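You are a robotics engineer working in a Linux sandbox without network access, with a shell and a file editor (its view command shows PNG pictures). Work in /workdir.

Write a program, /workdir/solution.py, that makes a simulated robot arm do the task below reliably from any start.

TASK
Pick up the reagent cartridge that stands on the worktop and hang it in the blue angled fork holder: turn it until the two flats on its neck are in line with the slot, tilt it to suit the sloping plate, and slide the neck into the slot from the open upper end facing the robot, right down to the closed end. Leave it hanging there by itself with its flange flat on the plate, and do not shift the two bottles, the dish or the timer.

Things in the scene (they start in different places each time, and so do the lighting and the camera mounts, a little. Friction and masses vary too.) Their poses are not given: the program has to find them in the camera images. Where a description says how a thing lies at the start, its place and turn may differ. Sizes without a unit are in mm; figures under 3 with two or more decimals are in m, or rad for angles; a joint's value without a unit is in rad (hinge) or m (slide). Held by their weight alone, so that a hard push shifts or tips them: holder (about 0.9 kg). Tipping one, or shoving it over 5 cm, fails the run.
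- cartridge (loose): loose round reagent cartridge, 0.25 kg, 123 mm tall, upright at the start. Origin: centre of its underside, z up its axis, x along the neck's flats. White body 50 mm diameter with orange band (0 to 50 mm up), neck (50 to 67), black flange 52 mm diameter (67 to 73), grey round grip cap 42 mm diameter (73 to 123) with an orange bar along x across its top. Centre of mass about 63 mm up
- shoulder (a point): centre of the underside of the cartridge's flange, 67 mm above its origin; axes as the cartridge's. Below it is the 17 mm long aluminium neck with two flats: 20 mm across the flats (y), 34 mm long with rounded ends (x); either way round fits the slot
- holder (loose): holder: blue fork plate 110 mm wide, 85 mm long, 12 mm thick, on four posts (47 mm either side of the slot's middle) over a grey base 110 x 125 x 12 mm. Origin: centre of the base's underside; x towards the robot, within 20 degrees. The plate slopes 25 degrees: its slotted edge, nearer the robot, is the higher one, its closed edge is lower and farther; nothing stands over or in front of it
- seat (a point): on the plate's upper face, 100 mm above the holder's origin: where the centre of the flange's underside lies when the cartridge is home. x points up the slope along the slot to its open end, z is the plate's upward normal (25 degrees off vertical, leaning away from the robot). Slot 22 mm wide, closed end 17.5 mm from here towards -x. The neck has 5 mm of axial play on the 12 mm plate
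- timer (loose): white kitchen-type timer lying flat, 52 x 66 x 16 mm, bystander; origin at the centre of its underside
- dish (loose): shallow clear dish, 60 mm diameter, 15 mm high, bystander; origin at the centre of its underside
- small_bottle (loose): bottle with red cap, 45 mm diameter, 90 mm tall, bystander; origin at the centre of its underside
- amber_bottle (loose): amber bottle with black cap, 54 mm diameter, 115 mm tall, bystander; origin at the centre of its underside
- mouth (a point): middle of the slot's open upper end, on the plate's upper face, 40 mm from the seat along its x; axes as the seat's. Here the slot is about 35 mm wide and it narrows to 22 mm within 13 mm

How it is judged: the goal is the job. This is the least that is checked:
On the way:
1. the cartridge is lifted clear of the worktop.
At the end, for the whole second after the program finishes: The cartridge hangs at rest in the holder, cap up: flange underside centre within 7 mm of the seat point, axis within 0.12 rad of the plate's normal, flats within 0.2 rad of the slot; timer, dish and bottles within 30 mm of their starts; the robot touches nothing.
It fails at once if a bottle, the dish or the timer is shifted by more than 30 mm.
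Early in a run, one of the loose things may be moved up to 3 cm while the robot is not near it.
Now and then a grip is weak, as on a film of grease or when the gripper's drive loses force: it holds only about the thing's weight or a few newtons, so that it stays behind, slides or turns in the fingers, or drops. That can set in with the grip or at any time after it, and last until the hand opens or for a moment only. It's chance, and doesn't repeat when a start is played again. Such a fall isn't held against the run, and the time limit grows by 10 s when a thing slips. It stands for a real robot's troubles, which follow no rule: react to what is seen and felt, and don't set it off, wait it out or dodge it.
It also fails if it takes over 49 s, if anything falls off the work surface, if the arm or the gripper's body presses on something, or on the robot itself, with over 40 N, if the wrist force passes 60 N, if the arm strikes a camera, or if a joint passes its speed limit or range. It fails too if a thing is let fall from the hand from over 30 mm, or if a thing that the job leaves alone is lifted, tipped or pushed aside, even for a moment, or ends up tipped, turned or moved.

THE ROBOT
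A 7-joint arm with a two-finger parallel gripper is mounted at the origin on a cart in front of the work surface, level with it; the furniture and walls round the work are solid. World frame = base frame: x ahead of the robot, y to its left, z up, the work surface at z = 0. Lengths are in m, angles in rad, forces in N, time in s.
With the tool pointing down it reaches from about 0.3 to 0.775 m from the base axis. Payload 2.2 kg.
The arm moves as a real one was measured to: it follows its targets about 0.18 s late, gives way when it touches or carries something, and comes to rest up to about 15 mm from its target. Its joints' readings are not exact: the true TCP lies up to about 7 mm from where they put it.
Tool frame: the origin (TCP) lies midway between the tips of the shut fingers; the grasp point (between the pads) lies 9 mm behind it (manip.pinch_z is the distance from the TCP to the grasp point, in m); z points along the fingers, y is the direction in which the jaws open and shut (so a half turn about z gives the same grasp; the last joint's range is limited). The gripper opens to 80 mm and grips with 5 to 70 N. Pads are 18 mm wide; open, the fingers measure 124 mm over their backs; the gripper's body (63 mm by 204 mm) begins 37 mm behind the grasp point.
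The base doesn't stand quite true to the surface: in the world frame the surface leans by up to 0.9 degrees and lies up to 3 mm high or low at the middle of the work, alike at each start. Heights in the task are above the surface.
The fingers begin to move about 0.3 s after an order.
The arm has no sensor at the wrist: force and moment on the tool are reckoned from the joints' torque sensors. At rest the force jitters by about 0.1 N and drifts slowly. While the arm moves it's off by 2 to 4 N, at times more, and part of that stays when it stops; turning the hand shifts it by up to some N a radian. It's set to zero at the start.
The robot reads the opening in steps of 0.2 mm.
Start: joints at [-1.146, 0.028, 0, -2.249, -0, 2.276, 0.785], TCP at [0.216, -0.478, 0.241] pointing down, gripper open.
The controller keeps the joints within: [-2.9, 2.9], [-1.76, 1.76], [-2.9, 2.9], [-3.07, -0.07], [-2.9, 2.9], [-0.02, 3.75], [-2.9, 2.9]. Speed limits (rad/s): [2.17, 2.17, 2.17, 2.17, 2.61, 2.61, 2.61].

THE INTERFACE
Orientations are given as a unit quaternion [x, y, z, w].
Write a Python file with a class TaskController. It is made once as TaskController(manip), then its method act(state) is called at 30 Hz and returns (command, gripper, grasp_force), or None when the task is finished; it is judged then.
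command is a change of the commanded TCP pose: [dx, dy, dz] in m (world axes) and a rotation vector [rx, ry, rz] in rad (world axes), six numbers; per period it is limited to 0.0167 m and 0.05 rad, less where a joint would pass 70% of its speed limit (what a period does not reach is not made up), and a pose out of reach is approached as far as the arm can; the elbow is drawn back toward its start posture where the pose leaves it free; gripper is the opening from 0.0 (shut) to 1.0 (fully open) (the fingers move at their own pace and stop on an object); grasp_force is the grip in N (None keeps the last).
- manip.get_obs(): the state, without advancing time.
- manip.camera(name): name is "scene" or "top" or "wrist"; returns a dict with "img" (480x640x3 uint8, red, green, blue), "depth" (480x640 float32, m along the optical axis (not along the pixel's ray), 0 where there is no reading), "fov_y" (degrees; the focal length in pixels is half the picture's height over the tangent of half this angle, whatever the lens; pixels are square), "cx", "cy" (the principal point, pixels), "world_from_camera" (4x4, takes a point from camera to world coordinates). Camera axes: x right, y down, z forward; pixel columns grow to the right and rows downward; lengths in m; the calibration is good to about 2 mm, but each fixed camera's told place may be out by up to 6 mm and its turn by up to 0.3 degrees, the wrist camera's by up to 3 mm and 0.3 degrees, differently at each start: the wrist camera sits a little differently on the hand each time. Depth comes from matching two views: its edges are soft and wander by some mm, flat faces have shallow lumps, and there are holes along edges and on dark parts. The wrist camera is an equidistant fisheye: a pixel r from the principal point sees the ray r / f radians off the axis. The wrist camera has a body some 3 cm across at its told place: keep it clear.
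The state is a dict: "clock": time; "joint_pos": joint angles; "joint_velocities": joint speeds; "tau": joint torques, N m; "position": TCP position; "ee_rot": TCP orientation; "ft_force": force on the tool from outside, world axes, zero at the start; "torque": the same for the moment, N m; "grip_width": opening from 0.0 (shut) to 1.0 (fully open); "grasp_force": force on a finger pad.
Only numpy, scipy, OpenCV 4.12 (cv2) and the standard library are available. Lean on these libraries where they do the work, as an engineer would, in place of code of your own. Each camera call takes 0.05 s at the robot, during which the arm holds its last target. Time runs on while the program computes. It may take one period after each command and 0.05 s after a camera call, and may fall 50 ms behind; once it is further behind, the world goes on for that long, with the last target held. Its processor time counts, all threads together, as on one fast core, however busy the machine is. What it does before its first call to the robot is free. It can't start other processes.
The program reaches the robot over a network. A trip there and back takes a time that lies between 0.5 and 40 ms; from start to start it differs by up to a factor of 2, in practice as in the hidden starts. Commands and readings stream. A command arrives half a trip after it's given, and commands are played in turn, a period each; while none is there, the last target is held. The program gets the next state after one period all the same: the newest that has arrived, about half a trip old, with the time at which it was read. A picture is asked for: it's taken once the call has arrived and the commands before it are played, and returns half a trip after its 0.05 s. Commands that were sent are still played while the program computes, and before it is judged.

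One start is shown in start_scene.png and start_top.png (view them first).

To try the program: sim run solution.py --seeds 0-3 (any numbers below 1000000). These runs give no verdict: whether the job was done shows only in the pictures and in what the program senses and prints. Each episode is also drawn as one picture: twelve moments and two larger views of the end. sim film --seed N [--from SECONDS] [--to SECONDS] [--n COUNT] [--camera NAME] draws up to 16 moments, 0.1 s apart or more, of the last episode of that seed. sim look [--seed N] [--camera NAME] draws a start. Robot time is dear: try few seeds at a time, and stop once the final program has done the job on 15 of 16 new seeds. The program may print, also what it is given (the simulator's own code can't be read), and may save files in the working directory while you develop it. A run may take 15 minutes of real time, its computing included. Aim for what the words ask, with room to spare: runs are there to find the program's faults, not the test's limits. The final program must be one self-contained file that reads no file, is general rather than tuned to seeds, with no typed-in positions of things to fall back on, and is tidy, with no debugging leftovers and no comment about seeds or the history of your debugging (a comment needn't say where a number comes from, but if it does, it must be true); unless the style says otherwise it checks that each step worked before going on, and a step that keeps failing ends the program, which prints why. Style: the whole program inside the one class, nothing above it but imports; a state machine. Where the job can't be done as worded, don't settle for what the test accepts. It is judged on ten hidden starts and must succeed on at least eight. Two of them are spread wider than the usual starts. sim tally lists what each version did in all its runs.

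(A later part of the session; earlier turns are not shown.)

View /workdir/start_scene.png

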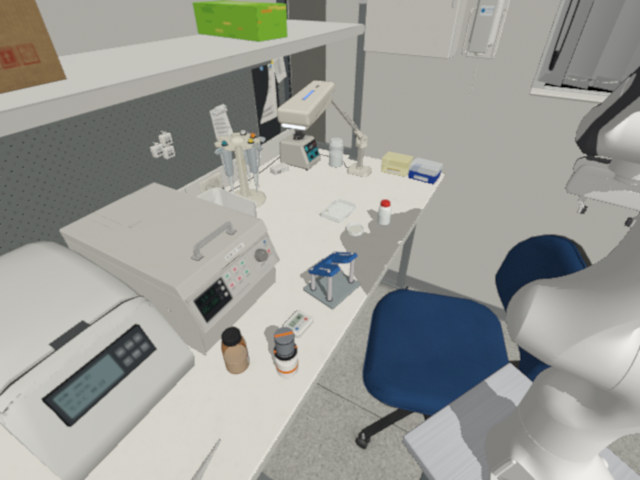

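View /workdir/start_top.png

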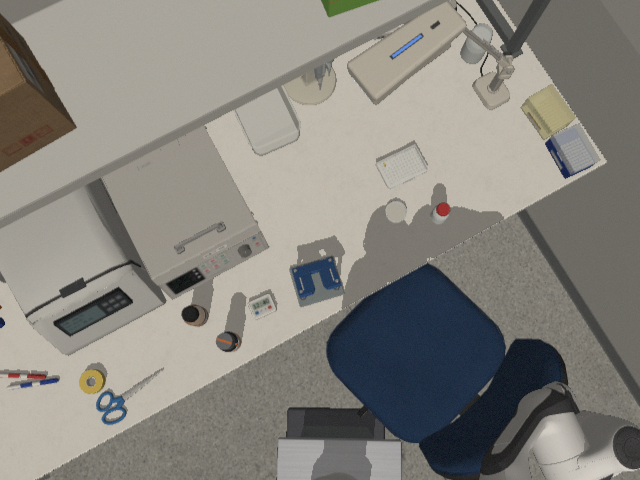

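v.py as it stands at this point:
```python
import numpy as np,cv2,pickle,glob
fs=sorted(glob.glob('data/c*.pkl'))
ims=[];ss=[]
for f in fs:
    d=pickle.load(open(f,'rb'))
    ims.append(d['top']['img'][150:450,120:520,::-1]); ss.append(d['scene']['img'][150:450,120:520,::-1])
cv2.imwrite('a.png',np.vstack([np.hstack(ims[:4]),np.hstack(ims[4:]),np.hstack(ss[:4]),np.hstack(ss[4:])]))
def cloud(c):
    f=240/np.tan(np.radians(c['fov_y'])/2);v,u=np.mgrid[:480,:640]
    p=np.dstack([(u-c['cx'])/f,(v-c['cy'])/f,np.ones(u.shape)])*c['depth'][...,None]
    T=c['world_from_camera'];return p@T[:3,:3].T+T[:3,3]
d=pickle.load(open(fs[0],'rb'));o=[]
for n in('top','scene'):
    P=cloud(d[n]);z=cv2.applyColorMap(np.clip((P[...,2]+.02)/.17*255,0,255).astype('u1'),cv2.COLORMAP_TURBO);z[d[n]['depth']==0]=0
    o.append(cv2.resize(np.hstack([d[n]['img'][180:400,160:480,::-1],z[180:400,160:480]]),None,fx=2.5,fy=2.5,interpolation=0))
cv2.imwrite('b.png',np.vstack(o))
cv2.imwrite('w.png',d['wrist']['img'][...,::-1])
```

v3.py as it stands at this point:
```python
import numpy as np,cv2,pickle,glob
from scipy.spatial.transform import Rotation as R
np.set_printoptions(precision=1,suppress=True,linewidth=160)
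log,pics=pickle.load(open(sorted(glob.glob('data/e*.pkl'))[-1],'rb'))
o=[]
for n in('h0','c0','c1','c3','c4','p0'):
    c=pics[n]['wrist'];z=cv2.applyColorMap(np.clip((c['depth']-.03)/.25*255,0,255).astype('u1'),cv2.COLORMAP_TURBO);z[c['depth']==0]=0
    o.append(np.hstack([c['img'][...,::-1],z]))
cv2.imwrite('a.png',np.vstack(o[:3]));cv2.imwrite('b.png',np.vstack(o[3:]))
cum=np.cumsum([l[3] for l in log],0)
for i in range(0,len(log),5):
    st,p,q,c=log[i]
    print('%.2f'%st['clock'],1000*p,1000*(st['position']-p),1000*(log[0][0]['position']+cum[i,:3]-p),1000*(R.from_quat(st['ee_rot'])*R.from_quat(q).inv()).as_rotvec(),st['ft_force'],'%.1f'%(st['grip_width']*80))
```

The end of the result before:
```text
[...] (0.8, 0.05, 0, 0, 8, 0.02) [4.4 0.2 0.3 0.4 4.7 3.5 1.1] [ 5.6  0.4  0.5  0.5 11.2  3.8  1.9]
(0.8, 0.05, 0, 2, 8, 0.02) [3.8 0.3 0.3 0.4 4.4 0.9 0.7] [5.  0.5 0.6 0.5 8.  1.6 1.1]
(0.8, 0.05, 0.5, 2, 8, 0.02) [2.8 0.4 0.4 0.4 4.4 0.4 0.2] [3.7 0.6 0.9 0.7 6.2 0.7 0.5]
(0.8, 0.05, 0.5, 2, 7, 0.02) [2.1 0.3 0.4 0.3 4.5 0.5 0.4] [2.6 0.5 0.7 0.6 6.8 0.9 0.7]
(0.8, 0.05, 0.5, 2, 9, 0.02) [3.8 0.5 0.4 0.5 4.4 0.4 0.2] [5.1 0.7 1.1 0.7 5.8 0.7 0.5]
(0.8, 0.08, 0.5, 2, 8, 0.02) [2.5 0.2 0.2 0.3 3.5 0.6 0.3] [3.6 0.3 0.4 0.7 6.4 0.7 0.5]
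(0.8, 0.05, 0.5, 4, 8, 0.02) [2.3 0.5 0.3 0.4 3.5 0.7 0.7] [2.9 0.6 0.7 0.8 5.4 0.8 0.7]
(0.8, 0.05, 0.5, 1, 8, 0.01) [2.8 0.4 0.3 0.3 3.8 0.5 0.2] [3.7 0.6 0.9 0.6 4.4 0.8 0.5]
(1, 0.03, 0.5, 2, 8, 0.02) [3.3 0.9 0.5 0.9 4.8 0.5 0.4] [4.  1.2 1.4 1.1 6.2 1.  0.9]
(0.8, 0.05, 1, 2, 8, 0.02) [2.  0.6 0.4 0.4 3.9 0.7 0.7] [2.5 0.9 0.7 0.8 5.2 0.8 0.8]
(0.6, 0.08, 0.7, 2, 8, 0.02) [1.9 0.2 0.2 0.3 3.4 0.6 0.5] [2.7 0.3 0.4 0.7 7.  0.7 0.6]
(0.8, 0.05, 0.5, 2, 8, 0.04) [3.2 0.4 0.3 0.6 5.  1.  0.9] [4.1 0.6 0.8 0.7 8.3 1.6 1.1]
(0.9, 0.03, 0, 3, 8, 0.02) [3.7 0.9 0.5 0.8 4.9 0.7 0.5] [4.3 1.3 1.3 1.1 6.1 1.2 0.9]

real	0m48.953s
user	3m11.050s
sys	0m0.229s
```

```bash
cd /workdir; cat > solution.py <<'E'
from collections import Counter, deque
from types import SimpleNamespace

import cv2
import numpy as np
from scipy import ndimage
from scipy.optimize import least_squares
from scipy.spatial.transform import Rotation


class TaskController:
    """Hangs the reagent cartridge in the sloping fork holder.

    A state machine. Each state is a generator that yields once per control period and
    returns the name of the next state:

        survey > hover > grasp > lift > carry > align > insert > release > verify
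        after a slip:   set_down > grasp            after a drop:   search > hover
        found lying:    hover > grasp > stand_up > set_down > search

    Poses are 4x4 matrices in the world frame; lengths are in m, angles in rad.
    """

    PERIOD = 1 / 30
    TIME_LIMIT, SLIP_ALLOWANCE = 47.5, 10.0
    MAX_VISITS = 5

    # Cartridge: (radius, bottom, top) of body, neck, flange and cap.
    SECTIONS = np.array([[0.025, 0, 0.050], [0.012, 0.050, 0.067],
                         [0.026, 0.067, 0.073], [0.021, 0.073, 0.123]])
    SHOULDER, TOP, GRIP_HEIGHT = 0.067, 0.123, 0.099

    # Holder, in the seat's frame.
    SLOPE, SEAT_HEIGHT, THICKNESS = np.radians(25), 0.100, 0.012
    OUTLINE = np.array([[-45, -55], [40, -55], [40, -17.5], [27, -11], [-17.5, -11], [-17.5, 11],
                        [27, 11], [40, 17.5], [40, 55], [-45, 55]]) / 1000
    # Places of the shoulder up the slot: waiting, just short of the plate, borne by the plate.
    STAGE, GATE, BORNE = 0.095, 0.072, 0.032
    GAP = 0.0025                # flange to plate while sliding: half the neck's play

    # Fingers, body, wrist camera and wrist as (centre, half size) in the tool frame.
    HAND = np.array([[[0, 0, -0.023], [0.011, 0.059, 0.023]],
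                     [[0, 0, -0.079], [0.032, 0.102, 0.033]],
                     [[0.062, -0.023, -0.102], [0.032, 0.020, 0.030]],
                     [[0, 0, -0.210], [0.050, 0.050, 0.100]]])
    OPEN, GRIP_FORCE, HOVER = 0.9, 60.0, 0.225

    # Arm: modified Denavit-Hartenberg rows (a, d, alpha) and joint ranges.
    LINKS = [(0, 0.333, 0), (0, 0, -np.pi / 2), (0, 0.316, np.pi / 2), (0.0825, 0, np.pi / 2),
             (-0.0825, 0.384, -np.pi / 2), (0, 0, np.pi / 2), (0.088, 0, np.pi / 2)]
    TOOL_LENGTH = 0.2192
    LOWER = np.array([-2.9, -1.76, -2.9, -3.07, -2.9, -0.02, -2.9])
    UPPER = np.array([2.9, 1.76, 2.9, -0.47, 2.9, 3.75, 2.9])   # the elbow is straight at -0.47
    LAG, KP, KI = 0.24, 0.6, 0.08

    def __init__(self, manip):
        self.manip = manip
        self.states = {state.__name__: state for state in (
            self.survey, self.hover, self.grasp, self.lift, self.carry, self.align, self.insert,
            self.release, self.verify, self.set_down, self.search, self.stand_up)}
        self.state, self.routine, self.visits = "survey", self.survey(), Counter()
        self.reason, self.deadline = "", self.TIME_LIMIT
        self.obs = self.tool = self.ref = self.commanded = None
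        self.trail, self.integral, self.trim = deque(), np.zeros(6), np.zeros(6)
        self.tracking, self.opening = True, self.OPEN
        self.rays = {}
        self.table = None           # the worktop's plane: z = a x + b y + c
        self.ground = 0.0           # the worktop's level under the cartridge
        self.obstacles, self.bare = np.empty((0, 3)), np.empty((0, 3))
        self.seat = self.cartridge = None
        self.plan = None            # chosen grip, and which way round it goes into the slot
        self.held = self.first_held = None      # the cartridge in the tool frame
        self.last_watch = 0.0

    def act(self, state):
        self.sense(state)
        if self.ref is None:
            self.ref, self.commanded = self.tool.copy(), self.tool.copy()
        if state["clock"] > self.deadline:
            print(f"Stopped: out of time in state '{self.state}'.")
            return None
        while True:
            try:
                next(self.routine)
                return self.servo(), self.opening, self.GRIP_FORCE
            except StopIteration as end:
                if not self.enter(end.value):
                    return None

    def enter(self, name):
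        """Switches state; False when the program is over."""
        self.visits[name] += 1
        if name == "done":
            print("Done: the cartridge hangs in the holder.")
        elif name == "failed":
            print(f"Stopped: {self.reason}.")
        elif self.visits[name] > self.MAX_VISITS:
            print(f"Stopped: state '{name}' keeps failing: {self.reason}.")
        else:
            self.state, self.routine, self.tracking = name, self.states[name](), True
            return True
        return False

    def trouble(self, reason, next_state):
        self.reason = reason
        print(f"{self.obs['clock']:.1f} s, {self.state}: {reason}")
        return next_state

    def slipped(self, next_state="set_down"):
        self.deadline = self.TIME_LIMIT + self.SLIP_ALLOWANCE
        return self.trouble("the grip did not hold", next_state)

    # ------------------------------------------------------------------ states

    def survey(self):
        """Finds the worktop, the holder, the cartridge and all else from above."""
        yield
        view = self.look("top")
        self.seat, self.cartridge = self.find_seat(view), self.find_cartridge(view)
        if self.seat is None or self.cartridge is None:
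            return self.trouble("the holder or the cartridge is not in sight", "survey")
        self.map_obstacles(view, 0.7)
        return "hover"

    def hover(self):
        """Goes above the cartridge, measures it from there and settles on a grip."""
        if not self.plan_grip():
            return self.trouble("no grip is within reach and clear of other things", "failed")
        self.opening = self.OPEN
        yield from self.move(self.above(self.cartridge @ self.plan.grip), arc=True)
        yield from self.wait(0.35)
        view = self.look("wrist")
        found = self.find_cartridge(view)
        found = None if found is None else self.fit_cartridge(view, found)
        if found is None:
            return self.trouble("the cartridge is not below the hand", "search")
        self.cartridge = found
        self.ground = found[2, 3] if self.upright(found) else self.table_level(found[:3, 3])
        top = self.look("top")
        self.update_seat_from_above(top)
        self.map_obstacles(view, 0.14)
        self.map_obstacles(top, 0.14)
        if not self.plan_grip():
            return self.trouble("no grip is within reach and clear of other things", "failed")
        over = self.above(self.cartridge @ self.plan.grip)
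        if not self.near(over, self.ref, 0.015, 0.15):
            yield from self.move(over)
        return "grasp"

    def grasp(self):
        """Brings the fingers round the cap and shuts them."""
        for _ in range(3):
            yield from self.move(self.cartridge @ self.plan.grip, speed=0.11)
            yield from self.settle(0.002, 0.9)
            found = self.fit_cartridge(self.look("wrist"), self.cartridge)
            if found is None:
                return self.trouble("the cartridge is not between the fingers", "search")
            self.cartridge = found
            if self.near(found @ self.plan.grip, self.tool, 0.004, 0.15):
                break
        else:
            return self.trouble("the hand does not get to the cap", "search")
        self.tracking, self.opening = False, 0.0
        yield from self.wait(0.5)
        yield from self.wait(0.9, until=lambda: self.obs["grasp_force"] > 0.8 * self.GRIP_FORCE)
        yield from self.wait(0.1)
        self.held, self.first_held = self.inv(self.tool) @ self.cartridge, None
        if not self.cap_in_jaws() or not self.measure_held(self.look("wrist")):
            return self.trouble("the fingers did not close on the cap", "search")
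        self.first_held = self.held
        if self.hanging(self.cartridge):
            return "insert"
        return "lift" if self.upright(self.cartridge) else "stand_up"

    def lift(self):
        """Lifts a little and checks that the cartridge comes along."""
        yield from self.move(self.shift(z=0.015) @ self.ref)
        yield from self.wait(0.3)
        return "carry" if self.grip_holds() else self.slipped()

    def carry(self):
        """Takes it upright, and as low as is clear, to the front of the holder."""
        self.update_seat_from_above(self.look("top"))
        route = self.plan_route(self.front_of_holder(self.seat))
        if route is None:
            return self.trouble("the way to the holder is blocked", "failed")
        for waypoint in route:
            if not (yield from self.move(waypoint, speed=0.18, watch=0.3)):
                return self.slipped()
        yield from self.wait(0.25)
        for _ in range(3):
            if self.measure_seat(self.look("wrist")):
                return "align"
            yield from self.wait(0.2)
        return self.trouble("the wrist camera does not find the holder", "set_down")

    def align(self):
        """Tilts it to the plate and brings the neck up to the mouth, checking that it will fit."""
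        if not (yield from self.move(self.in_slot(self.STAGE), speed=0.08, turn=0.5, watch=0.3)):
            return self.slipped()
        yield from self.wait(0.35)
        view = self.look("wrist")
        if not self.grip_holds(view):
            return self.slipped()
        if not self.measure_seat(view):
            return self.trouble("the plate is not in sight", "align")
        yield from self.move(self.in_slot(self.STAGE - 0.004), least=0.2)
        yield from self.move(self.in_slot(self.GATE), speed=0.03, steady=True)
        yield from self.wait(0.15)
        view = self.look("wrist")
        if not self.grip_holds(view):
            return self.slipped()
        if not self.measure_seat(view):
            return self.trouble("the plate is not in sight", "align")
        (_, across, gap), tilt, twist = self.seating(self.cartridge)
        if abs(across) > 0.003 or abs(gap - self.GAP) > 0.0015 or tilt > 0.035 or twist > 0.06:
            return self.trouble("the neck is not in line with the slot", "align")
        return "insert"

    def insert(self):
        """Slides the neck down to the closed end and lays the flange on the plate."""
        for along, gap in ((0.050, self.GAP), (0.030, self.GAP), (0.012, 0.0015), (-0.001, 0.0)):
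            if along > self.seating(self.tool @ self.held)[0][0]:
                continue
            free = yield from self.move(self.in_slot(along, gap), speed=0.03, steady=True,
                                        guard=True)
            holds = self.grip_holds() if along > 0 or not free else True
            if free and holds:
                continue
            if self.seating(self.cartridge)[0][0] < self.BORNE:
                self.ref = self.tool
                return self.trouble("it stuck in the slot", "release") if holds \
                    else self.slipped("release")
            self.ref = self.tool
            yield from self.move(self.shift(*0.035 * self.seat[:3, 0]) @ self.tool, speed=0.05)
            return self.trouble("it caught at the mouth", "align") if holds else self.slipped()
        yield from self.wait(0.4)
        return "release"

    def release(self):
        """Lets go and draws the hand back."""
        self.cartridge = self.tool @ self.held
        yield from self.let_go()
        yield from self.move(self.ref @ self.shift(z=-0.07), speed=0.09)
        yield from self.wait(0.4)
        return "verify"

    def verify(self):
        """Checks that it hangs at the seat; if not, takes hold of it again."""
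        view = self.look("wrist")
        self.measure_seat(view)
        found = self.fit_cartridge(view, self.cartridge)
        if found is None or not self.hanging(found):
            return self.trouble("the cartridge is not in the holder", "search")
        self.cartridge = found
        offset, tilt, twist = self.seating(found)
        if np.linalg.norm(offset) < 0.0035 and tilt < 0.07 and twist < 0.14:
            return "done"
        if not self.plan_grip():
            return self.trouble("it is not home and cannot be gripped again", "failed")
        return self.trouble("it hangs short of the seat", "grasp")

    def set_down(self):
        """Stands a badly held cartridge on bare worktop so as to grip it afresh."""
        self.ref = self.tool
        if not (self.cap_in_jaws() and self.measure_held(self.look("wrist"))):
            return self.trouble("the cartridge is out of the hand", "search")
        stand = self.plan_stand()
        if stand is None:
            return self.trouble("there is no room to set it down", "failed")
        if np.linalg.norm((stand - self.cartridge)[:2, 3]) > 0.01:
            height = np.clip(self.cartridge[2, 3] - stand[2, 3], 0.022, 0.035)
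            yield from self.move(self.shift(z=height) @ stand @ self.inv(self.held))
        for height in (0.006, -0.002):
            if not (self.cap_in_jaws() and self.measure_held(self.look("wrist"))):
                return self.trouble("the cartridge is out of the hand", "search")
            height = min(height, self.cartridge[2, 3] - stand[2, 3] - 0.002)
            yield from self.move(self.shift(z=max(height, -0.002)) @ stand @ self.inv(self.held),
                                 speed=0.08, least=0.3)
        yield from self.wait(0.3)
        self.cartridge = self.tool @ self.held
        grip = self.inv(self.cartridge) @ self.tool
        yield from self.let_go()
        found = self.fit_cartridge(self.look("wrist"), self.cartridge)
        if found is not None and self.upright(found):
            self.cartridge, self.ground = found, found[2, 3]
            if self.plan_grip() and self.near(self.plan.grip, grip, 0.04, 0.45):
                return "grasp"
        return "search"

    def search(self):
        """Backs away and looks for the cartridge, from the wrist and then from above."""
        self.ref = self.tool
        yield from self.let_go()
        yield from self.move(self.ref @ self.shift(z=-0.05), speed=0.1)
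        yield from self.move(self.above(self.ref))
        yield from self.wait(0.2)
        for camera in ("wrist", "top", "scene", "aside"):
            if camera == "aside":
                yield from self.move(self.turn(z=-0.7) @ self.shift(z=0.03) @ self.ref, arc=True)
                yield from self.wait(0.3)
            found = self.find_cartridge(self.look("top" if camera == "aside" else camera))
            if found is not None:
                self.cartridge = found
                return "hover"
        return self.trouble("the cartridge is nowhere on the worktop", "failed")

    def stand_up(self):
        """Raises a cartridge that was picked up lying and turns it upright."""
        stand = self.plan_stand(self.plan.stand)
        if stand is None:
            return self.trouble("there is no room to stand it up", "failed")
        over = self.shift(z=0.025) @ stand @ self.inv(self.held)
        raised = self.shift(z=over[2, 3] - self.ref[2, 3]) @ self.ref
        for waypoint in (raised, over):
            if not (yield from self.move(waypoint, speed=0.15, turn=0.7, watch=0.4)):
                return self.slipped()
        yield from self.wait(0.3)
        return "set_down"

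    # ------------------------------------------------------------------ motion

    def sense(self, obs):
        self.obs = obs
        self.tool = self.pose(Rotation.from_quat(obs["ee_rot"]).as_matrix(), obs["position"])

    def servo(self):
        """The command that follows the reference, with PI feedback against joint friction."""
        now = self.obs["clock"]
        self.trail.append((now, self.ref))
        while len(self.trail) > 1 and self.trail[1][0] <= now - self.LAG:
            self.trail.popleft()
        if self.tracking:
            due = self.trail[0][1]
            pace = np.linalg.norm(self.gap(self.ref, due) * [1, 1, 1, 0.2, 0.2, 0.2]) / self.LAG
            error = self.gap(due, self.tool) / (1 + (pace / 0.08) ** 2)
            bound = np.repeat([0.025, 0.08], 3)
            self.integral = np.clip(self.integral + self.KI * error, -bound, bound)
            self.trim = self.integral + np.clip(self.KP * error, -bound / 3, bound / 3)
        step = self.gap(self.nudge(self.ref, self.trim), self.commanded)
        step /= max(1, np.linalg.norm(step[:3]) / 0.0166, np.linalg.norm(step[3:]) / 0.0499)
        self.commanded = self.nudge(self.commanded, step)
        return step

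    def move(self, goal, speed=0.28, turn=0.85, least=0.4, arc=False, steady=False, watch=None,
             guard=False):
        """Leads the reference to the goal; False if the grip fails or the hand is held up.

        watch: seconds between looks at the held cartridge. guard: stop on resistance.
        """
        path, length, angle = self.path(self.ref, goal, arc)
        duration = max(length / speed, angle / turn, self.PERIOD if steady else least)
        steps = int(np.ceil(duration / self.PERIOD))
        for share in np.arange(1, steps + 1) / steps:
            self.ref = path(share if steady else share * share * (3 - 2 * share))
            yield
            if guard and self.held_up():
                return False
            if watch and self.obs["clock"] > self.last_watch + watch and not self.grip_holds():
                return False
        return True

    def held_up(self):
        behind = (self.tool - self.trail[0][1])[:3, 3] @ self.seat[:3, 0]
        return behind > 0.004 or self.obs["ft_force"] @ self.seat[:3, 0] > 14

    def wait(self, duration, until=lambda: False):
        for _ in range(round(duration / self.PERIOD)):
            if until():
                break
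            yield

    def settle(self, tolerance, timeout):
        yield from self.wait(0.2)
        yield from self.wait(timeout, lambda: self.near(self.ref, self.tool, tolerance, 0.03))

    def let_go(self):
        self.tracking, self.opening = False, self.OPEN
        yield from self.wait(1.2, lambda: self.obs["grip_width"] > self.OPEN - 0.1)
        self.tracking = True

    def path(self, start, goal, arc=False):
        """(pose as a function of progress, length, angle); turns the way the last joint allows."""
        yaw = self.heading(goal) - self.heading(start)
        tilt = self.gap(goal, self.turn(z=yaw) @ start)[3:]
        a, b = start[:3, 3], goal[:3, 3]
        swing = np.arctan2(b[1], b[0]) - np.arctan2(a[1], a[0]) if arc else 0.0
        b = self.turn(z=-swing)[:3, :3] @ b

        def at(share):
            rotation = self.turn(*share * tilt) @ self.turn(z=share * yaw) @ start
            return self.pose(rotation[:3, :3],
                             self.turn(z=share * swing)[:3, :3] @ (a + share * (b - a)))
        length = np.hypot(np.linalg.norm(b - a), swing * np.hypot(*(a + b)[:2]) / 2)
        return at, length, np.hypot(yaw, np.linalg.norm(tilt))

    def above(self, tool):
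        return self.shift(z=max(self.HOVER - tool[2, 3], 0)) @ tool

    def in_slot(self, along, gap=GAP):
        """The tool pose that puts the held cartridge's shoulder so far up the slot."""
        return self.slot_pose(self.seat, along, gap, self.plan.flip) @ self.inv(self.held)

    def slot_pose(self, seat, along, gap, flip):
        return seat @ self.shift(along, 0, gap - self.SHOULDER) @ self.turn(z=flip)

    def front_of_holder(self, seat):
        """The cartridge's pose if it stood before the mouth with its flats in line."""
        level = self.turn(z=np.arctan2(seat[1, 0], seat[0, 0]))
        return (self.shift(*seat[:2, 3], self.ground) @ level @ self.shift(self.STAGE)
                @ self.turn(z=self.plan.flip))

    # ------------------------------------------------------------------ planning

    def grip_pose(self, side, lean):
        """The tool in the cartridge's frame: camera towards `side`, hand leaning away from it."""
        return (self.shift(z=self.GRIP_HEIGHT) @ self.turn(z=side) @ self.turn(x=np.pi)
                @ self.turn(y=lean) @ self.shift(z=self.manip.pinch_z))

    def plan_grip(self):
        """Picks the grip that is best for both the pick and the insertion; False if none does."""
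        if not (self.upright(self.cartridge) or self.hanging(self.cartridge)):
            return self.plan_lying_grip()
        hanging = self.hanging(self.cartridge)
        flips = [0.0, np.pi]
        if hanging:
            flips = [0.0 if self.cartridge[:3, 0] @ self.seat[:3, 0] > 0 else np.pi]
        # `aside` is how far the camera ends up from straight over the slot's closed end.
        options = [(flip, aside, lean) for flip in flips
                   for aside in np.radians(np.arange(-75, 76, 15))
                   for lean in np.radians([12, 25])]
        grips = np.array([self.grip_pose(np.pi - f + a, lean) for f, a, lean in options])
        homes = np.array([self.slot_pose(self.seat, 0, 0, f) for f, _, _ in options]) @ grips
        picks = self.cartridge @ grips
        entries = self.shift(*self.STAGE * self.seat[:3, 0]) @ homes
        cost = (self.pose_cost(picks, self.obstacles if hanging else self.solids())
                + self.pose_cost(homes, self.obstacles)
                + 0.5 * self.pose_cost(entries, self.obstacles))
        for i, (_, aside, lean) in enumerate(options):
            first, second = self.heading(picks[i]), self.heading(homes[i])
            cost[i] += (aside ** 2 + 1.0 * (self.SLOPE - lean) + 0.25 * abs(second - first)
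                        + 0.25 * abs(first - self.heading(self.ref)))
        best = np.argmin(cost)
        self.plan = SimpleNamespace(grip=grips[best], flip=options[best][0])
        return np.isfinite(cost[best])

    def plan_lying_grip(self):
        """A slanting grip on the cap of a lying cartridge, and the turn it is to stand with."""
        up = np.arctan2(self.cartridge[2, 1], self.cartridge[2, 0])
        grips = np.array([self.grip_pose(up + side, np.radians(lean)) for side, lean in
                          ((0, -50), (0, -65), (0, -80), (np.pi, 65), (np.pi, 80))])
        pick_cost = self.pose_cost(self.cartridge @ grips, self.solids()) + [0, 0.5, 1, 1, 1.5]
        spot = self.shift(*(self.cartridge @ self.shift(z=self.GRIP_HEIGHT))[:2, 3], self.ground)
        stands = np.array([spot @ self.turn(z=yaw) for yaw in np.arange(12) * np.pi / 6])
        best = np.inf
        for grip, cost in zip(grips, pick_cost):
            if np.isfinite(cost):
                start = self.heading(self.cartridge @ grip)
                total = (cost + self.pose_cost(stands @ grip, self.solids())
                         + [abs(self.heading(tool) - start) for tool in stands @ grip])
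                if total.min() < best:
                    best = total.min()
                    self.plan = SimpleNamespace(grip=grip, stand=stands[total.argmin()])
        return np.isfinite(best)

    def plan_route(self, goal):
        """Tool waypoints for the lowest carry to over the goal that is clear, or None."""
        solids, routes = self.solids(), []
        start = self.shift(z=self.ground - (self.ref @ self.held)[2, 3]) @ self.ref
        end = goal @ self.inv(self.held)
        tall = solids[solids[:, 2] > self.table_level(solids) + 0.025]
        cartridge = np.array([[[0, 0, self.TOP / 2], [0.022, 0.022, self.TOP / 2]]])
        for height in (0.032, 0.06, 0.10, 0.15):
            route = [self.shift(z=height) @ start, self.shift(z=height) @ end]
            path = self.path(*route)[0]
            tools = np.array([path(share) for share in np.linspace(0.1, 0.9, 9)])
            room = min(self.clearance(tools, self.HAND, tall).min(),
                       self.clearance(tools @ self.held, cartridge, tall).min())
            if room > 0.02:
                return route
            routes.append((room - 0.03 * height, route))
        room, route = max(routes, key=lambda entry: entry[0])
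        return route if room > 0.003 else None

    def plan_stand(self, wanted=None):
        """The nearest upright pose on bare worktop that the hand has room for, or None."""
        if wanted is None:
            axis = self.cartridge[:3, 2]
            righting = Rotation.align_vectors([[0, 0, 1]], [axis])[0].as_matrix()
            wanted = self.pose(righting @ self.cartridge[:3, :3], self.cartridge[:3, 3])
        if self.cartridge[2, 3] - self.ground < 0.012 and self.upright(self.cartridge):
            return self.shift(z=self.ground - wanted[2, 3]) @ wanted
        cell, span = 0.006, 40
        corner = wanted[:2, 3] - span * cell
        bare, solids = np.zeros((2 * span + 1,) * 2, bool), self.solids()
        for points, value in ((self.bare, True), (solids, False)):
            cells = np.round((points[:, :2] - corner) / cell).astype(int)
            bare[tuple(cells[((cells >= 0) & (cells <= 2 * span)).all(1)].T)] = value
            if value:
                bare = ndimage.binary_closing(bare, iterations=2)
        spots = corner + cell * np.argwhere(ndimage.distance_transform_edt(bare) * cell > 0.036)
        distance = np.linalg.norm(spots - wanted[:2, 3], axis=1)
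        order = np.argsort(distance)[:400]
        order = np.r_[order[:10], order[10::10]]
        if not len(order):
            return None
        rise = self.table_level(spots[order]) - self.table_level(self.first_ground_point())
        stands = np.array([self.pose(wanted[:3, :3], [*spot, self.ground + dz])
                           for spot, dz in zip(spots[order], rise)])
        cost = self.pose_cost(stands @ self.inv(self.held), solids) + 40 * distance[order]
        return stands[cost.argmin()] if np.isfinite(cost.min()) else None

    def first_ground_point(self):
        return self.cartridge[:3, 3]

    def pose_cost(self, tools, points):
        """Grows as tool poses near obstacles or joint limits; infinite where they cannot be had."""
        room, slack = self.clearance(tools, self.HAND, points), self.joint_slack(tools)
        cost = (8 * np.clip(1 - room / 0.03, 0, None) ** 2
                + 6 * np.clip(1 - slack / 0.55, 0, None) ** 2)
        return np.where((room > 0.002) & (slack > 0.08), cost, np.inf)

    @staticmethod
    def clearance(poses, boxes, points):
        """For each pose, the distance from boxes fixed in its frame to the nearest point."""
        room = np.full(len(poses), 0.1)
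        places = poses[:, :3, 3]
        points = points[((points > places.min(0) - [0.22, 0.22, 0.06])
                         & (points < places.max(0) + [0.22, 0.22, 0.35])).all(1)]
        if len(points):
            local = (poses[:, :3, :3].transpose(0, 2, 1).astype(np.float32)
                     @ (points.T[None] - places[:, :, None]).astype(np.float32))
            for centre, half in boxes.astype(np.float32):
                out = np.maximum(np.abs(local - centre[:, None]) - half[:, None], 0)
                room = np.minimum(room, np.sqrt((out * out).sum(1).min(1)))
        return room

    def joint_slack(self, tools):
        """For each tool pose, how far the joints stay from their limits; -1 if out of reach."""
        bearing = np.arctan2(tools[:, 1, 3], tools[:, 0, 3])
        q = np.tile([0, 0.4, 0, -1.9, 0, 2.3, 0.0], (len(tools), 1))
        q[:, 0], q[:, 6] = bearing, np.pi / 4 + bearing - [self.heading(tool) for tool in tools]
        weight = np.array([1, 1, 0.15, 1, 1, 1, 1])
        for _ in range(12):
            frame, frames = np.eye(4), []
            for (a, d, alpha), angle in zip(self.LINKS, q.T):
                joint = np.tile(self.shift(z=d), (len(q), 1, 1))
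                joint[:, 0, 0] = joint[:, 1, 1] = np.cos(angle)
                joint[:, 1, 0], joint[:, 0, 1] = np.sin(angle), -np.sin(angle)
                frame = frame @ (self.shift(a) @ self.turn(x=alpha)) @ joint
                frames.append(frame)
            frames = np.stack(frames, 1)
            tip = frame @ (self.shift(z=self.TOOL_LENGTH) @ self.turn(z=-np.pi / 4))
            axes = frames[..., :3, 2]
            arms = np.cross(axes, tip[:, None, :3, 3] - frames[..., :3, 3])
            jacobian = np.concatenate([arms, axes], 2).transpose(0, 2, 1)
            twist = Rotation.from_matrix(tools[:, :3, :3] @ tip[:, :3, :3].transpose(0, 2, 1))
            error = np.c_[(tools - tip)[:, :3, 3], twist.as_rotvec()]
            weighted = (jacobian * weight).transpose(0, 2, 1)
            step = weighted @ np.linalg.solve(jacobian @ weighted + 1e-4 * np.eye(6),
                                              error[..., None])
            q += np.clip(step[..., 0], -0.4, 0.4)
        slack = np.minimum(q - self.LOWER, self.UPPER - q).min(1)
        return np.where(np.linalg.norm(error, axis=1) < 0.004, slack, -1)

    def solids(self):
        """The mapped obstacles together with the holder where it was last seen."""
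        x, y = (g.ravel() for g in np.meshgrid(np.linspace(-1, 1, 9), np.linspace(-1, 1, 11)))
        plate = self.carry_out(self.seat, np.c_[0.0425 * x - 0.0025, 0.055 * y, 0 * x])
        foot = (self.shift(*self.seat[:3, 3] - [0, 0, self.SEAT_HEIGHT])
                @ self.turn(z=np.arctan2(self.seat[1, 0], self.seat[0, 0])))
        base = self.carry_out(foot, np.c_[0.0625 * x, 0.055 * y, 0 * x + 0.012])
        return np.vstack([self.obstacles, plate, plate - [0, 0, 0.045], base])

    # ------------------------------------------------------------------ perception

    def look(self, camera):
        """Takes a picture; returns its points in the world, their heights and colour masks."""
        shot = self.manip.camera(camera)
        self.sense(self.manip.get_obs())
        if camera not in self.rays:
            rows, columns = np.indices(shot["depth"].shape)
            focal = len(rows) / 2 / np.tan(np.radians(shot["fov_y"]) / 2)
            flat = np.dstack([columns - shot["cx"], rows - shot["cy"]]) / focal
            if camera == "wrist":
                angle = np.maximum(np.linalg.norm(flat, axis=2, keepdims=True), 1e-9)
                flat *= np.tan(angle) / angle
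            self.rays[camera] = np.dstack([flat, np.ones(rows.shape)]).astype(np.float32)
        eye, depth = shot["world_from_camera"], shot["depth"]
        rays = cv2.transform(self.rays[camera], eye[:3, :3])
        points = cv2.transform(self.rays[camera] * depth[..., None], eye[:3])
        square = np.ones((3, 3), np.uint8)
        jump = cv2.dilate(depth, square) - cv2.erode(np.where(depth > 0, depth, 9), square)
        solid = (depth > 0) & (jump < 0.03 * depth + 0.001)
        if self.table is None:
            self.table = self.fit_table(points[::4, ::4][solid[::4, ::4]])
            self.tool_from_eye = self.inv(self.tool) @ self.manip.camera("wrist")["world_from_camera"]
        hsv = cv2.cvtColor(shot["img"], cv2.COLOR_RGB2HSV)
        return SimpleNamespace(
            eye=eye[:3, 3], tool=eye @ self.inv(self.tool_from_eye), rays=rays, points=points,
            depth=depth, solid=solid, height=points[..., 2] - self.table_level(points),
            brightness=hsv[..., 2], blue=cv2.inRange(hsv, (98, 65, 15), (125, 255, 255)) > 0,
            orange=cv2.inRange(hsv, (4, 100, 35), (24, 255, 255)) > 0)

    @staticmethod
    def fit_table(points):
        points = points[(points[:, 0] > 0.25) & (np.hypot(*points[:, :2].T) < 0.9)]
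        design, plane = np.c_[points[:, :2], np.ones(len(points))], np.zeros(3)
        for band in (0.025, 0.01, 0.006):
            near = np.abs(design @ plane - points[:, 2]) < band
            plane = np.linalg.lstsq(design[near], points[near, 2], rcond=None)[0]
        return plane.astype(np.float32)

    def table_level(self, points):
        return points[..., 0] * self.table[0] + points[..., 1] * self.table[1] + self.table[2]

    def map_obstacles(self, view, ceiling):
        """Adds what stands on the worktop, other than cartridge and holder, to the map."""
        height = cv2.medianBlur(view.height, 5)[::2, ::2]
        keep = view.solid[::2, ::2] & (height < ceiling) & (height > -0.008)
        points, height = view.points[::2, ::2][keep], height[keep]
        foot = np.abs(self.carry_in(self.seat, points * [1, 1, 0] + [0, 0, self.seat[2, 3]]))
        holder = (foot[:, 0] < 0.075) & (foot[:, 1] < 0.07) & (height < 0.14)
        cartridge = self.cartridge_distance(self.carry_in(self.cartridge, points)) < 0.018
        raised = (height > 0.011) & ~holder & ~cartridge
        footprint = np.mgrid[-5:6, -5:6, 0:1].reshape(3, -1).T * 0.006 + self.cartridge[:3, 3]
        self.obstacles = self.thin(np.vstack([self.obstacles, points[raised]]), 0.009)
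        self.bare = self.thin(np.vstack([self.bare, points[height < 0.007], footprint]), 0.005)

    @staticmethod
    def thin(points, cell):
        keys = np.floor(points / cell).astype(np.int64) @ [1 << 24, 1 << 12, 1]
        return points[np.unique(keys, return_index=True)[1]]

    @staticmethod
    def patches(view, mask, least):
        """The mask's connected patches within reach, largest first, as pixel indices."""
        mask = mask & (np.hypot(view.points[..., 0], view.points[..., 1]) < 0.88)
        joined = cv2.dilate(mask.view(np.uint8), np.ones((3, 3), np.uint8))
        pixels = np.nonzero(mask)
        labels = cv2.connectedComponents(joined)[1][pixels]
        sizes = np.bincount(labels)
        return [tuple(axis[labels == label] for axis in pixels)
                for label in np.argsort(-sizes)[:12] if sizes[label] >= least]

    def find_seat(self, view):
        """The seat's pose from a view of the whole plate, or None."""
        mask = view.blue & view.solid & (view.height > 0.07) & (view.height < 0.135)
        for patch in self.patches(view, mask, 200):
            points = view.points[patch]
            centre, size, angle = cv2.minAreaRect(points[:, :2] * 1000)
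            if not (65 < min(size) < 92 and 98 < max(size) < 124):
                continue
            yaw = np.radians(angle + (90 if size[0] > size[1] else 0))
            if np.dot([np.cos(yaw), np.sin(yaw)], centre) > 0:
                yaw += np.pi
            centre = np.array(centre) / 1000
            return (self.shift(*centre, self.table_level(centre) + self.SEAT_HEIGHT)
                    @ self.turn(z=yaw) @ self.shift(0.002) @ self.turn(y=-self.SLOPE))
        return None

    def update_seat_from_above(self, view):
        seat = self.find_seat(view)
        if seat is not None and not self.near(seat, self.seat, 0.012, 0.12):
            self.seat = seat

    def measure_seat(self, view):
        """Fits the plate's face and outline to a wrist view; False if they do not fit."""
        close = np.zeros_like(view.blue)
        pixels = np.nonzero(view.blue)
        local = self.carry_in(self.seat, view.points[pixels])
        close[pixels] = (np.abs(local) < [0.095, 0.105, 0.035]).all(1) | (view.depth[pixels] == 0)
        close = cv2.morphologyEx(close.view(np.uint8), cv2.MORPH_CLOSE, np.ones((3, 3), np.uint8))
        close = cv2.morphologyEx(close, cv2.MORPH_OPEN, np.ones((5, 5), np.uint8))
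        face = view.points[(cv2.erode(close, np.ones((7, 7), np.uint8)) > 0) & view.solid]
        if len(face) < 1500:
            return False
        face = face[::len(face) // 400]
        # An edge is the plate's own where all that is next to it lies no nearer than the plate.
        contours = cv2.findContours(close, cv2.RETR_EXTERNAL, cv2.CHAIN_APPROX_NONE)[0]
        columns, rows = np.vstack([c[:, 0] for c in contours if len(c) > 60] or contours).T
        front = np.where(view.solid & (close == 0), view.depth, 9)
        front = cv2.erode(front, np.ones((13, 13), np.uint8))[rows, columns]
        rays, normal = view.rays[rows, columns], self.seat[:3, 2]
        reach = (face.mean(0) - view.eye) @ normal / (rays @ normal)
        inside = (rows > 3) & (rows < len(close) - 4) & (columns > 3) & (columns < len(close.T) - 4)
        rays = rays[inside & (front > reach - 0.006)]
        if len(rays) < 150:
            return False
        rays = rays[::max(len(rays) // 250, 1)]

        def misfit(change):
            seat = self.seat @ self.nudge(np.eye(4), change)
            eye, sight = self.carry_in(seat, view.eye), rays @ seat[:3, :3]
            hits = [eye[:2] + sight[:, :2] * (level - eye[2]) / sight[:, 2:]
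                    for level in (0, -self.THICKNESS)]
            edge = self.outline_distance(np.vstack(hits)).reshape(2, -1).min(0)
            return np.r_[self.carry_in(seat, face)[:, 2], edge, 0.02 * change[3:5]] * 1000

        change = np.zeros(6)
        for scale, loss in ((5.0, "soft_l1"), (0.7, "cauchy")):
            fit = least_squares(misfit, change, loss=loss, f_scale=scale, max_nfev=12, ftol=1e-3,
                                x_scale=np.repeat([0.001, 0.02], 3))
            change = fit.x
        good = np.abs(fit.fun) < 1.5
        self.quality = (good[:len(face)].mean(), good[len(face):].mean())
        if good[:len(face)].mean() < 0.6 or good[len(face):].mean() < 0.6:
            return False
        self.seat = self.seat @ self.nudge(np.eye(4), change)
        return True

    def outline_distance(self, points):
        """Signed distance from the plate's outline, negative inside."""
        x, y = points[:, 0], np.abs(points[:, 1])
        flare = ((x - 0.027) * 0.0065 - (y - 0.011) * 0.013) / np.hypot(0.0065, 0.013)
        slot = np.minimum(x + 0.0175, np.maximum(0.011 - y, flare))
        return np.maximum.reduce([x - 0.040, -0.045 - x, y - 0.055, slot])

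    def find_cartridge(self, view):
        """The cartridge's rough pose, standing, hanging or lying, or None."""
        bars = view.orange & (view.depth > 0) & (view.height > 0.108) & (view.height < 0.18)
        for patch in self.patches(view, bars, 10):
            points = view.points[patch]
            centre = np.median(points, 0)
            level = view.points[view.solid & (np.abs(view.points[..., 2] - centre[2]) < 0.006)]
            radius = np.linalg.norm(level - centre, axis=1)
            cap = level[radius < 0.03]
            bar = np.linalg.svd(points - centre, full_matrices=False)[2][0]
            if (np.ptp(points @ bar) < 0.02 or len(cap) < 1.5 * len(points)
                    or np.sum((radius > 0.033) & (radius < 0.048)) > 0.3 * len(cap)):
                continue
            standing = centre[2] - self.table_level(centre) < 0.137
            if standing or np.linalg.norm(centre - self.seat[:3, 3]) < 0.08:
                axis = np.array([0, 0, 1.0]) if standing else self.seat[:3, 2]
                return self.frame(axis, bar, centre) @ self.shift(z=-self.TOP)
        lying = view.solid & ~view.blue & (view.height > 0.03) & (view.height < 0.07)
        for patch in self.patches(view, lying, 200):
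            points = view.points[patch]
            centre, size, angle = cv2.minAreaRect(points[:, :2] * 1000)
            if not (30 < min(size) < 62 and 105 < max(size) < 140):
                continue
            yaw = np.radians(angle + (0 if size[0] > size[1] else 90))
            axis, centre = np.array([np.cos(yaw), np.sin(yaw), 0]), np.array(centre) / 1000
            ahead = (points[:, :2] - centre) @ axis[:2] > 0
            if view.brightness[patch][ahead].mean() > view.brightness[patch][~ahead].mean():
                axis = -axis
            middle = [*centre, self.table_level(centre) + 0.026]
            return self.frame(axis, [0, 0, 1], middle) @ self.shift(z=-self.TOP / 2)
        return None

    def cartridge_distance(self, local):
        """Signed distance of points in the cartridge's frame from its surface."""
        radius, distance = np.hypot(local[..., 0], local[..., 1]), np.inf
        for outer, bottom, top in self.SECTIONS:
            a, b = radius - outer, np.maximum(bottom - local[..., 2], local[..., 2] - top)
            outside = np.hypot(np.maximum(a, 0), np.maximum(b, 0))
            distance = np.minimum(distance, outside + np.minimum(np.maximum(a, b), 0))
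        return distance

    def fit_cartridge(self, view, guess, loose=False):
        """Fits the cartridge to a wrist view, or None. loose: it may have slid or swung."""
        points = view.points[::3, ::3][(view.solid & ~view.blue & (view.height > 0.012))[::3, ::3]]
        x, y, z = self.carry_in(view.tool, points).T
        jaw = 0.04 * self.obs["grip_width"] - 0.005
        hand = (z < -0.041) | ((np.abs(x) < 0.017) & (np.abs(y) > jaw) & (z < 0.005))
        points = points[~hand]
        points = points[self.cartridge_distance(self.carry_in(guess, points))
                        < (0.025 if loose else 0.012)]
        if len(points) < 120:
            return None
        points = points[::max(len(points) // 500, 1)]
        if loose:
            pivot = view.tool @ self.shift(z=-self.manip.pinch_z)
            swings = [pivot @ self.turn(y=angle) @ self.inv(pivot) @ guess
                      for angle in np.radians([0, -8, 8, -16, 16, -24, 24])]
            slides = np.outer(np.r_[0:33:4] / 1000, [0, 0, 1])
            local = np.array([self.carry_in(swing, points[::2]) for swing in swings])
            misses = np.abs(self.cartridge_distance(local[:, None] + slides[:, None]))
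            score = np.minimum(misses, 0.004).mean(2)
            swing, slide = np.unravel_index(score.argmin(), score.shape)
            guess = swings[swing] @ self.shift(*-slides[slide])
        cap = guess @ self.shift(z=self.GRIP_HEIGHT)
        local = self.carry_in(cap, points)

        def misfit(change):
            moved = self.carry_in(self.nudge(np.eye(4), np.r_[change, 0]), local)
            return 1000 * self.cartridge_distance(moved + [0, 0, self.GRIP_HEIGHT])

        change = np.zeros(5)
        for scale, loss in ((2.0, "soft_l1"), (0.6, "cauchy")):
            fit = least_squares(misfit, change, loss=loss, f_scale=scale, max_nfev=8, ftol=1e-3,
                                x_scale=[0.001, 0.001, 0.001, 0.03, 0.03])
            change = fit.x
        self.quality = (np.mean(np.abs(fit.fun) < 1.5), len(points), np.median(np.abs(fit.fun)))
        if np.mean(np.abs(fit.fun) < 1.5) < 0.6:
            return None
        found = cap @ self.nudge(np.eye(4), np.r_[change, 0]) @ self.shift(z=-self.GRIP_HEIGHT)
        return found @ self.turn(z=self.bar_angle(view, found))

    def bar_angle(self, view, cartridge):
        """The orange bar's turn from the pose's x axis; 0 if too little of it shows."""
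        eye = self.carry_in(cartridge, view.eye)
        sight = view.rays[view.orange] @ cartridge[:3, :3]
        sight = sight[sight[:, 2] < -0.1]
        hits = eye[:2] + sight[:, :2] * (self.TOP - eye[2]) / sight[:, 2:]
        hits = hits[np.linalg.norm(hits, axis=1) < 0.02]
        if eye[2] < self.TOP + 0.02 or len(hits) < 60:
            return 0.0
        dx, dy = cv2.fitLine(hits.astype(np.float32) * 1000, cv2.DIST_HUBER, 0, 0.01, 0.001)[:2, 0]
        self.bar = (np.ptp(hits @ [dx, dy]), np.ptp(hits @ [-dy, dx]), hits.mean(0))
        return np.arctan(dy / dx) if np.ptp(hits @ [dx, dy]) > 0.022 else 0.0

    def measure_held(self, view):
        found = self.fit_cartridge(view, view.tool @ self.held, loose=True)
        self.last_watch = self.obs["clock"]
        if found is not None:
            self.cartridge, self.held = found, self.inv(view.tool) @ found
        return found is not None

    def cap_in_jaws(self):
        return 0.035 < 0.08 * self.obs["grip_width"] < 0.047

    def grip_holds(self, view=None):
        """Whether the pads press on the cap and the cartridge still sits as it was gripped."""
        if not (self.cap_in_jaws() and self.measure_held(view or self.look("wrist"))):
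            return False
        cap = self.shift(z=self.GRIP_HEIGHT)
        now, first = self.held @ cap, self.first_held @ cap
        return (self.obs["grasp_force"] > 0.3 * self.GRIP_FORCE and now[:3, 2] @ first[:3, 2]
                > np.cos(0.09) and np.linalg.norm((now - first)[:3, 3]) < 0.004)

    def seating(self, cartridge):
        """The shoulder's place in the seat's frame, the axis's tilt and the flats' twist."""
        local = self.inv(self.seat) @ cartridge @ self.shift(z=self.SHOULDER)
        return (local[:3, 3], np.arccos(min(local[2, 2], 1)),
                np.arctan2(abs(local[1, 0]), abs(local[0, 0])))

    def hanging(self, cartridge):
        offset, tilt, _ = self.seating(cartridge)
        return (np.abs(offset) < [0.05, 0.015, 0.015]).all() and tilt < 0.4

    @staticmethod
    def upright(cartridge):
        return cartridge[2, 2] > np.cos(0.15)

    # ------------------------------------------------------------------ geometry

    @staticmethod
    def pose(rotation, position):
        pose = np.eye(4)
        pose[:3, :3], pose[:3, 3] = rotation, position
        return pose

    def shift(self, x=0.0, y=0.0, z=0.0):
        return self.pose(np.eye(3), [x, y, z])

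    def turn(self, x=0.0, y=0.0, z=0.0):
        """The pose for a rotation vector."""
        return self.pose(cv2.Rodrigues(np.array([x, y, z], float))[0], 0)

    def frame(self, z, x, origin):
        y = np.cross(z, x)
        y /= np.linalg.norm(y)
        return self.pose(np.c_[np.cross(y, z), y, z], origin)

    def inv(self, pose):
        return self.pose(pose[:3, :3].T, -pose[:3, 3] @ pose[:3, :3])

    def nudge(self, pose, change):
        return self.pose(self.turn(*change[3:])[:3, :3] @ pose[:3, :3], pose[:3, 3] + change[:3])

    @staticmethod
    def gap(goal, pose):
        """The shift and rotation vector that take the pose to the goal."""
        turn = Rotation.from_matrix(goal[:3, :3] @ pose[:3, :3].T)
        return np.r_[(goal - pose)[:3, 3], turn.as_rotvec()]

    def near(self, a, b, distance, angle):
        gap = self.gap(a, b)
        return np.linalg.norm(gap[:3]) < distance and np.linalg.norm(gap[3:]) < angle

    @staticmethod
    def heading(tool):
        """The tool's turn about the vertical, unwrapped about the middle of the last joint."""
        yaw = np.arctan2(tool[1, 0] + tool[0, 1], tool[0, 0] - tool[1, 1])
        middle = np.arctan2(tool[1, 3], tool[0, 3]) + np.pi / 4
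        return middle + (yaw - middle + np.pi) % (2 * np.pi) - np.pi

    @staticmethod
    def carry_in(pose, points):
        return (points - pose[:3, 3]) @ pose[:3, :3]

    @staticmethod
    def carry_out(pose, points):
        return points @ pose[:3, :3].T + pose[:3, 3]
E
cat > off.py <<'E'
import numpy as np,pickle,glob,time
from solution import TaskController as TC
np.set_printoptions(precision=1,suppress=True,linewidth=200)
class M:
    pinch_z=.0088
    def camera(s,n): return s.d[n]
    def get_obs(s): return s.d['st']
def show(T): return 1000*T[:3,3],np.degrees(np.arctan2(T[1,0],T[0,0])).round(1),np.degrees(np.arcsin(T[:2,2]))
def start(d):
    m=M();m.d=d;c=TC(m);c.sense(d['st']);c.ref=c.tool;v=c.look('top');c.seat=c.find_seat(v);c.cartridge=c.find_cartridge(v);c.map_obstacles(v,.7);return m,c
if __name__=='__main__':
  for f in sorted(glob.glob('data/c*.pkl')):
    t=time.time();m,c=start(pickle.load(open(f,'rb')));t1=time.time();ok=c.plan_grip()
    print(*show(c.seat),*show(c.cartridge),len(c.obstacles),ok,c.plan.flip,*show(c.plan.grip)[1:],'%.2f %.2f'%(t1-t,time.time()-t1))
  log,pics=pickle.load(open(sorted(glob.glob('data/e*.pkl'))[0],'rb'))
  for f in sorted(glob.glob('data/c*.pkl'))[4:]:
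    m,c=start(pickle.load(open(f,'rb')))
    if abs(c.seat[0,3]-.667)<.005:break
  for n in('h0','p0','p1'):
    m.d=pics[n];t=time.time();v=c.look('wrist');t1=time.time();print(n,c.measure_seat(v),c.quality,*show(c.seat),t1-t,time.time()-t1)
  for n in('c0','c1','c2','c3','c4','p0','p1'):
    m.d=pics[n];v=c.look('wrist');t1=time.time()
    g=c.find_cartridge(v) if n=='c0' else g
    if n in('c4','p0','p1'): g=v.tool@h
    g=c.fit_cartridge(v,g,n in('c3','c4','p0','p1'));h=c.inv(v.tool)@g;print(n,c.quality,*show(g),'|',*show(h@c.shift(z=.067)),c.bar[0],c.bar[1],1000*c.bar[2],'%.3f'%(time.time()-t1))
E
OMP_NUM_THREADS=1 python3 off.py | sed 's/np.float..//g'
```

```text
[622.6 102.4 101.9] 163.3 [23.9 -7. ] [496.6 244.5   0.6] -83.7 [0. 0.] 13992 True 0.0 135.0 [-8.5  8.5] 0.21 0.10
[662.   39.5 105.3] -177.6 [25.  1.] [482.9 278.5   5.6] 109.0 [0. 0.] 13260 True 3.141592653589793 -60.0 [ 12.2 -21.5] 0.13 0.08
[628.  -35.4 100.1] 159.0 [23.2 -8.7] [445.6 202.8   3. ] -139.0 [0. 0.] 13094 True 0.0 180.0 [-25.   0.] 0.19 0.10
[512.8 122.4 103.9] -160.7 [23.5  8. ] [352.4 350.1   4.3] -178.6 [0. 0.] 12966 True 0.0 180.0 [-12.   0.] 0.12 0.11
[704.3 -16.9 107.6] 176.8 [25.  -1.3] [464.  273.6   6.6] 143.5 [0. 0.] 14338 True 0.0 -120.0 [-12.2 -21.5] 0.14 0.12
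[670.3  31.4  96.8] 163.2 [23.9 -7. ] [486.7 331.7  -1.9] 131.4 [0. 0.] 14633 True 0.0 -120.0 [-12.2 -21.5] 0.11 0.11
[628.1  70.7  96. ] 171.3 [24.7 -3.7] [470.7 212.3  -4.9] -75.1 [0. 0.] 14890 True 3.141592653589793 30.0 [10.4  6. ] 0.11 0.09
[664.    7.5 104.1] 169.8 [24.6 -4.3] [469.1 286.    3.7] -123.4 [0. 0.] 13706 True 0.0 180.0 [-25.   0.] 0.11 0.09
h0 True ((0.9701492537313433), (0.6098484848484849)) [691.1   8.  106.7] 168.8 [23.4 -4. ] 0.04416179656982422 0.1131739616394043
p0 True ((0.9354838709677419), (0.6783216783216783)) [690.2  10.9 107.7] 169.2 [23.5 -4. ] 0.014001607894897461 0.0762033462524414
p1 True ((0.928395061728395), (0.66796875)) [690.5  10.8 107.7] 169.1 [23.4 -4. ] 0.01087188720703125 0.06114006042480469
c0 ((0.9767123287671233), 730, (0.3960628245257697)) [478.4 285.    5.7] -123.6 [-1.2  0.3] | [  2.7   6.9 128.4] -178.6 [-0.4 -1. ] 0.03804881797232265 0.005752079019006052 [-0.7 -0.5] 0.063
c1 ((0.9881188118811881), 505, (0.30867543120869156)) [478.9 285.4   5.3] -123.3 [-1.6  0.1] | [ 8.2  4.3 74.8] -179.2 [-21.2  -1. ] 0.03913010871835401 0.005757598107942354 [-2.   0.1] 0.043
c2 ((0.9891696750902527), 554, (0.30786292490282874)) [477.3 286.4   5.3] -123.3 [-1.5  0.1] | [13.4  6.  17.9] -179.7 [-20.6  -0.9] 0.009255912296867544 0.006115229323656759 [-14.7   0.4] 0.040
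c3 ((0.9866920152091255), 526, (0.30616548179246417)) [473.5 288.7   5.1] -123.3 [-1.6  0.1] | [14.4  0.9 17.8] -179.8 [-20.6  -1.2] 0.010956888038263689 0.006051340911989011 [-13.9   0.4] 0.056
c4 ((0.9885057471264368), 522, (0.277683101388454)) [474.5 289.5  72.2] -123.3 [-2.4 -0.2] | [14.4  0.9 17.8] -179.8 [-20.5  -1.3] 0.011049177745681505 0.006023152788426613 [-13.7   0.6] 0.041
p0 ((0.9845360824742269), 582, (0.3590383063696336)) [639.2  15.9  86.7] 162.8 [-24.1   8.3] | [14.2  1.  17.8] -179.8 [-20.5  -1.3] 0.01101059766478558 0.006046360910960255 [-13.9   0.4] 0.034
p1 ((0.9810017271157168), 579, (0.3377155828019375)) [632.8  17.3  89.5] 162.9 [-24.    8.4] | [14.2  1.  17.7] -179.8 [-20.5  -1.3] 0.010996711657553884 0.0059385140970749616 [-14.3   0.4] 0.030
```

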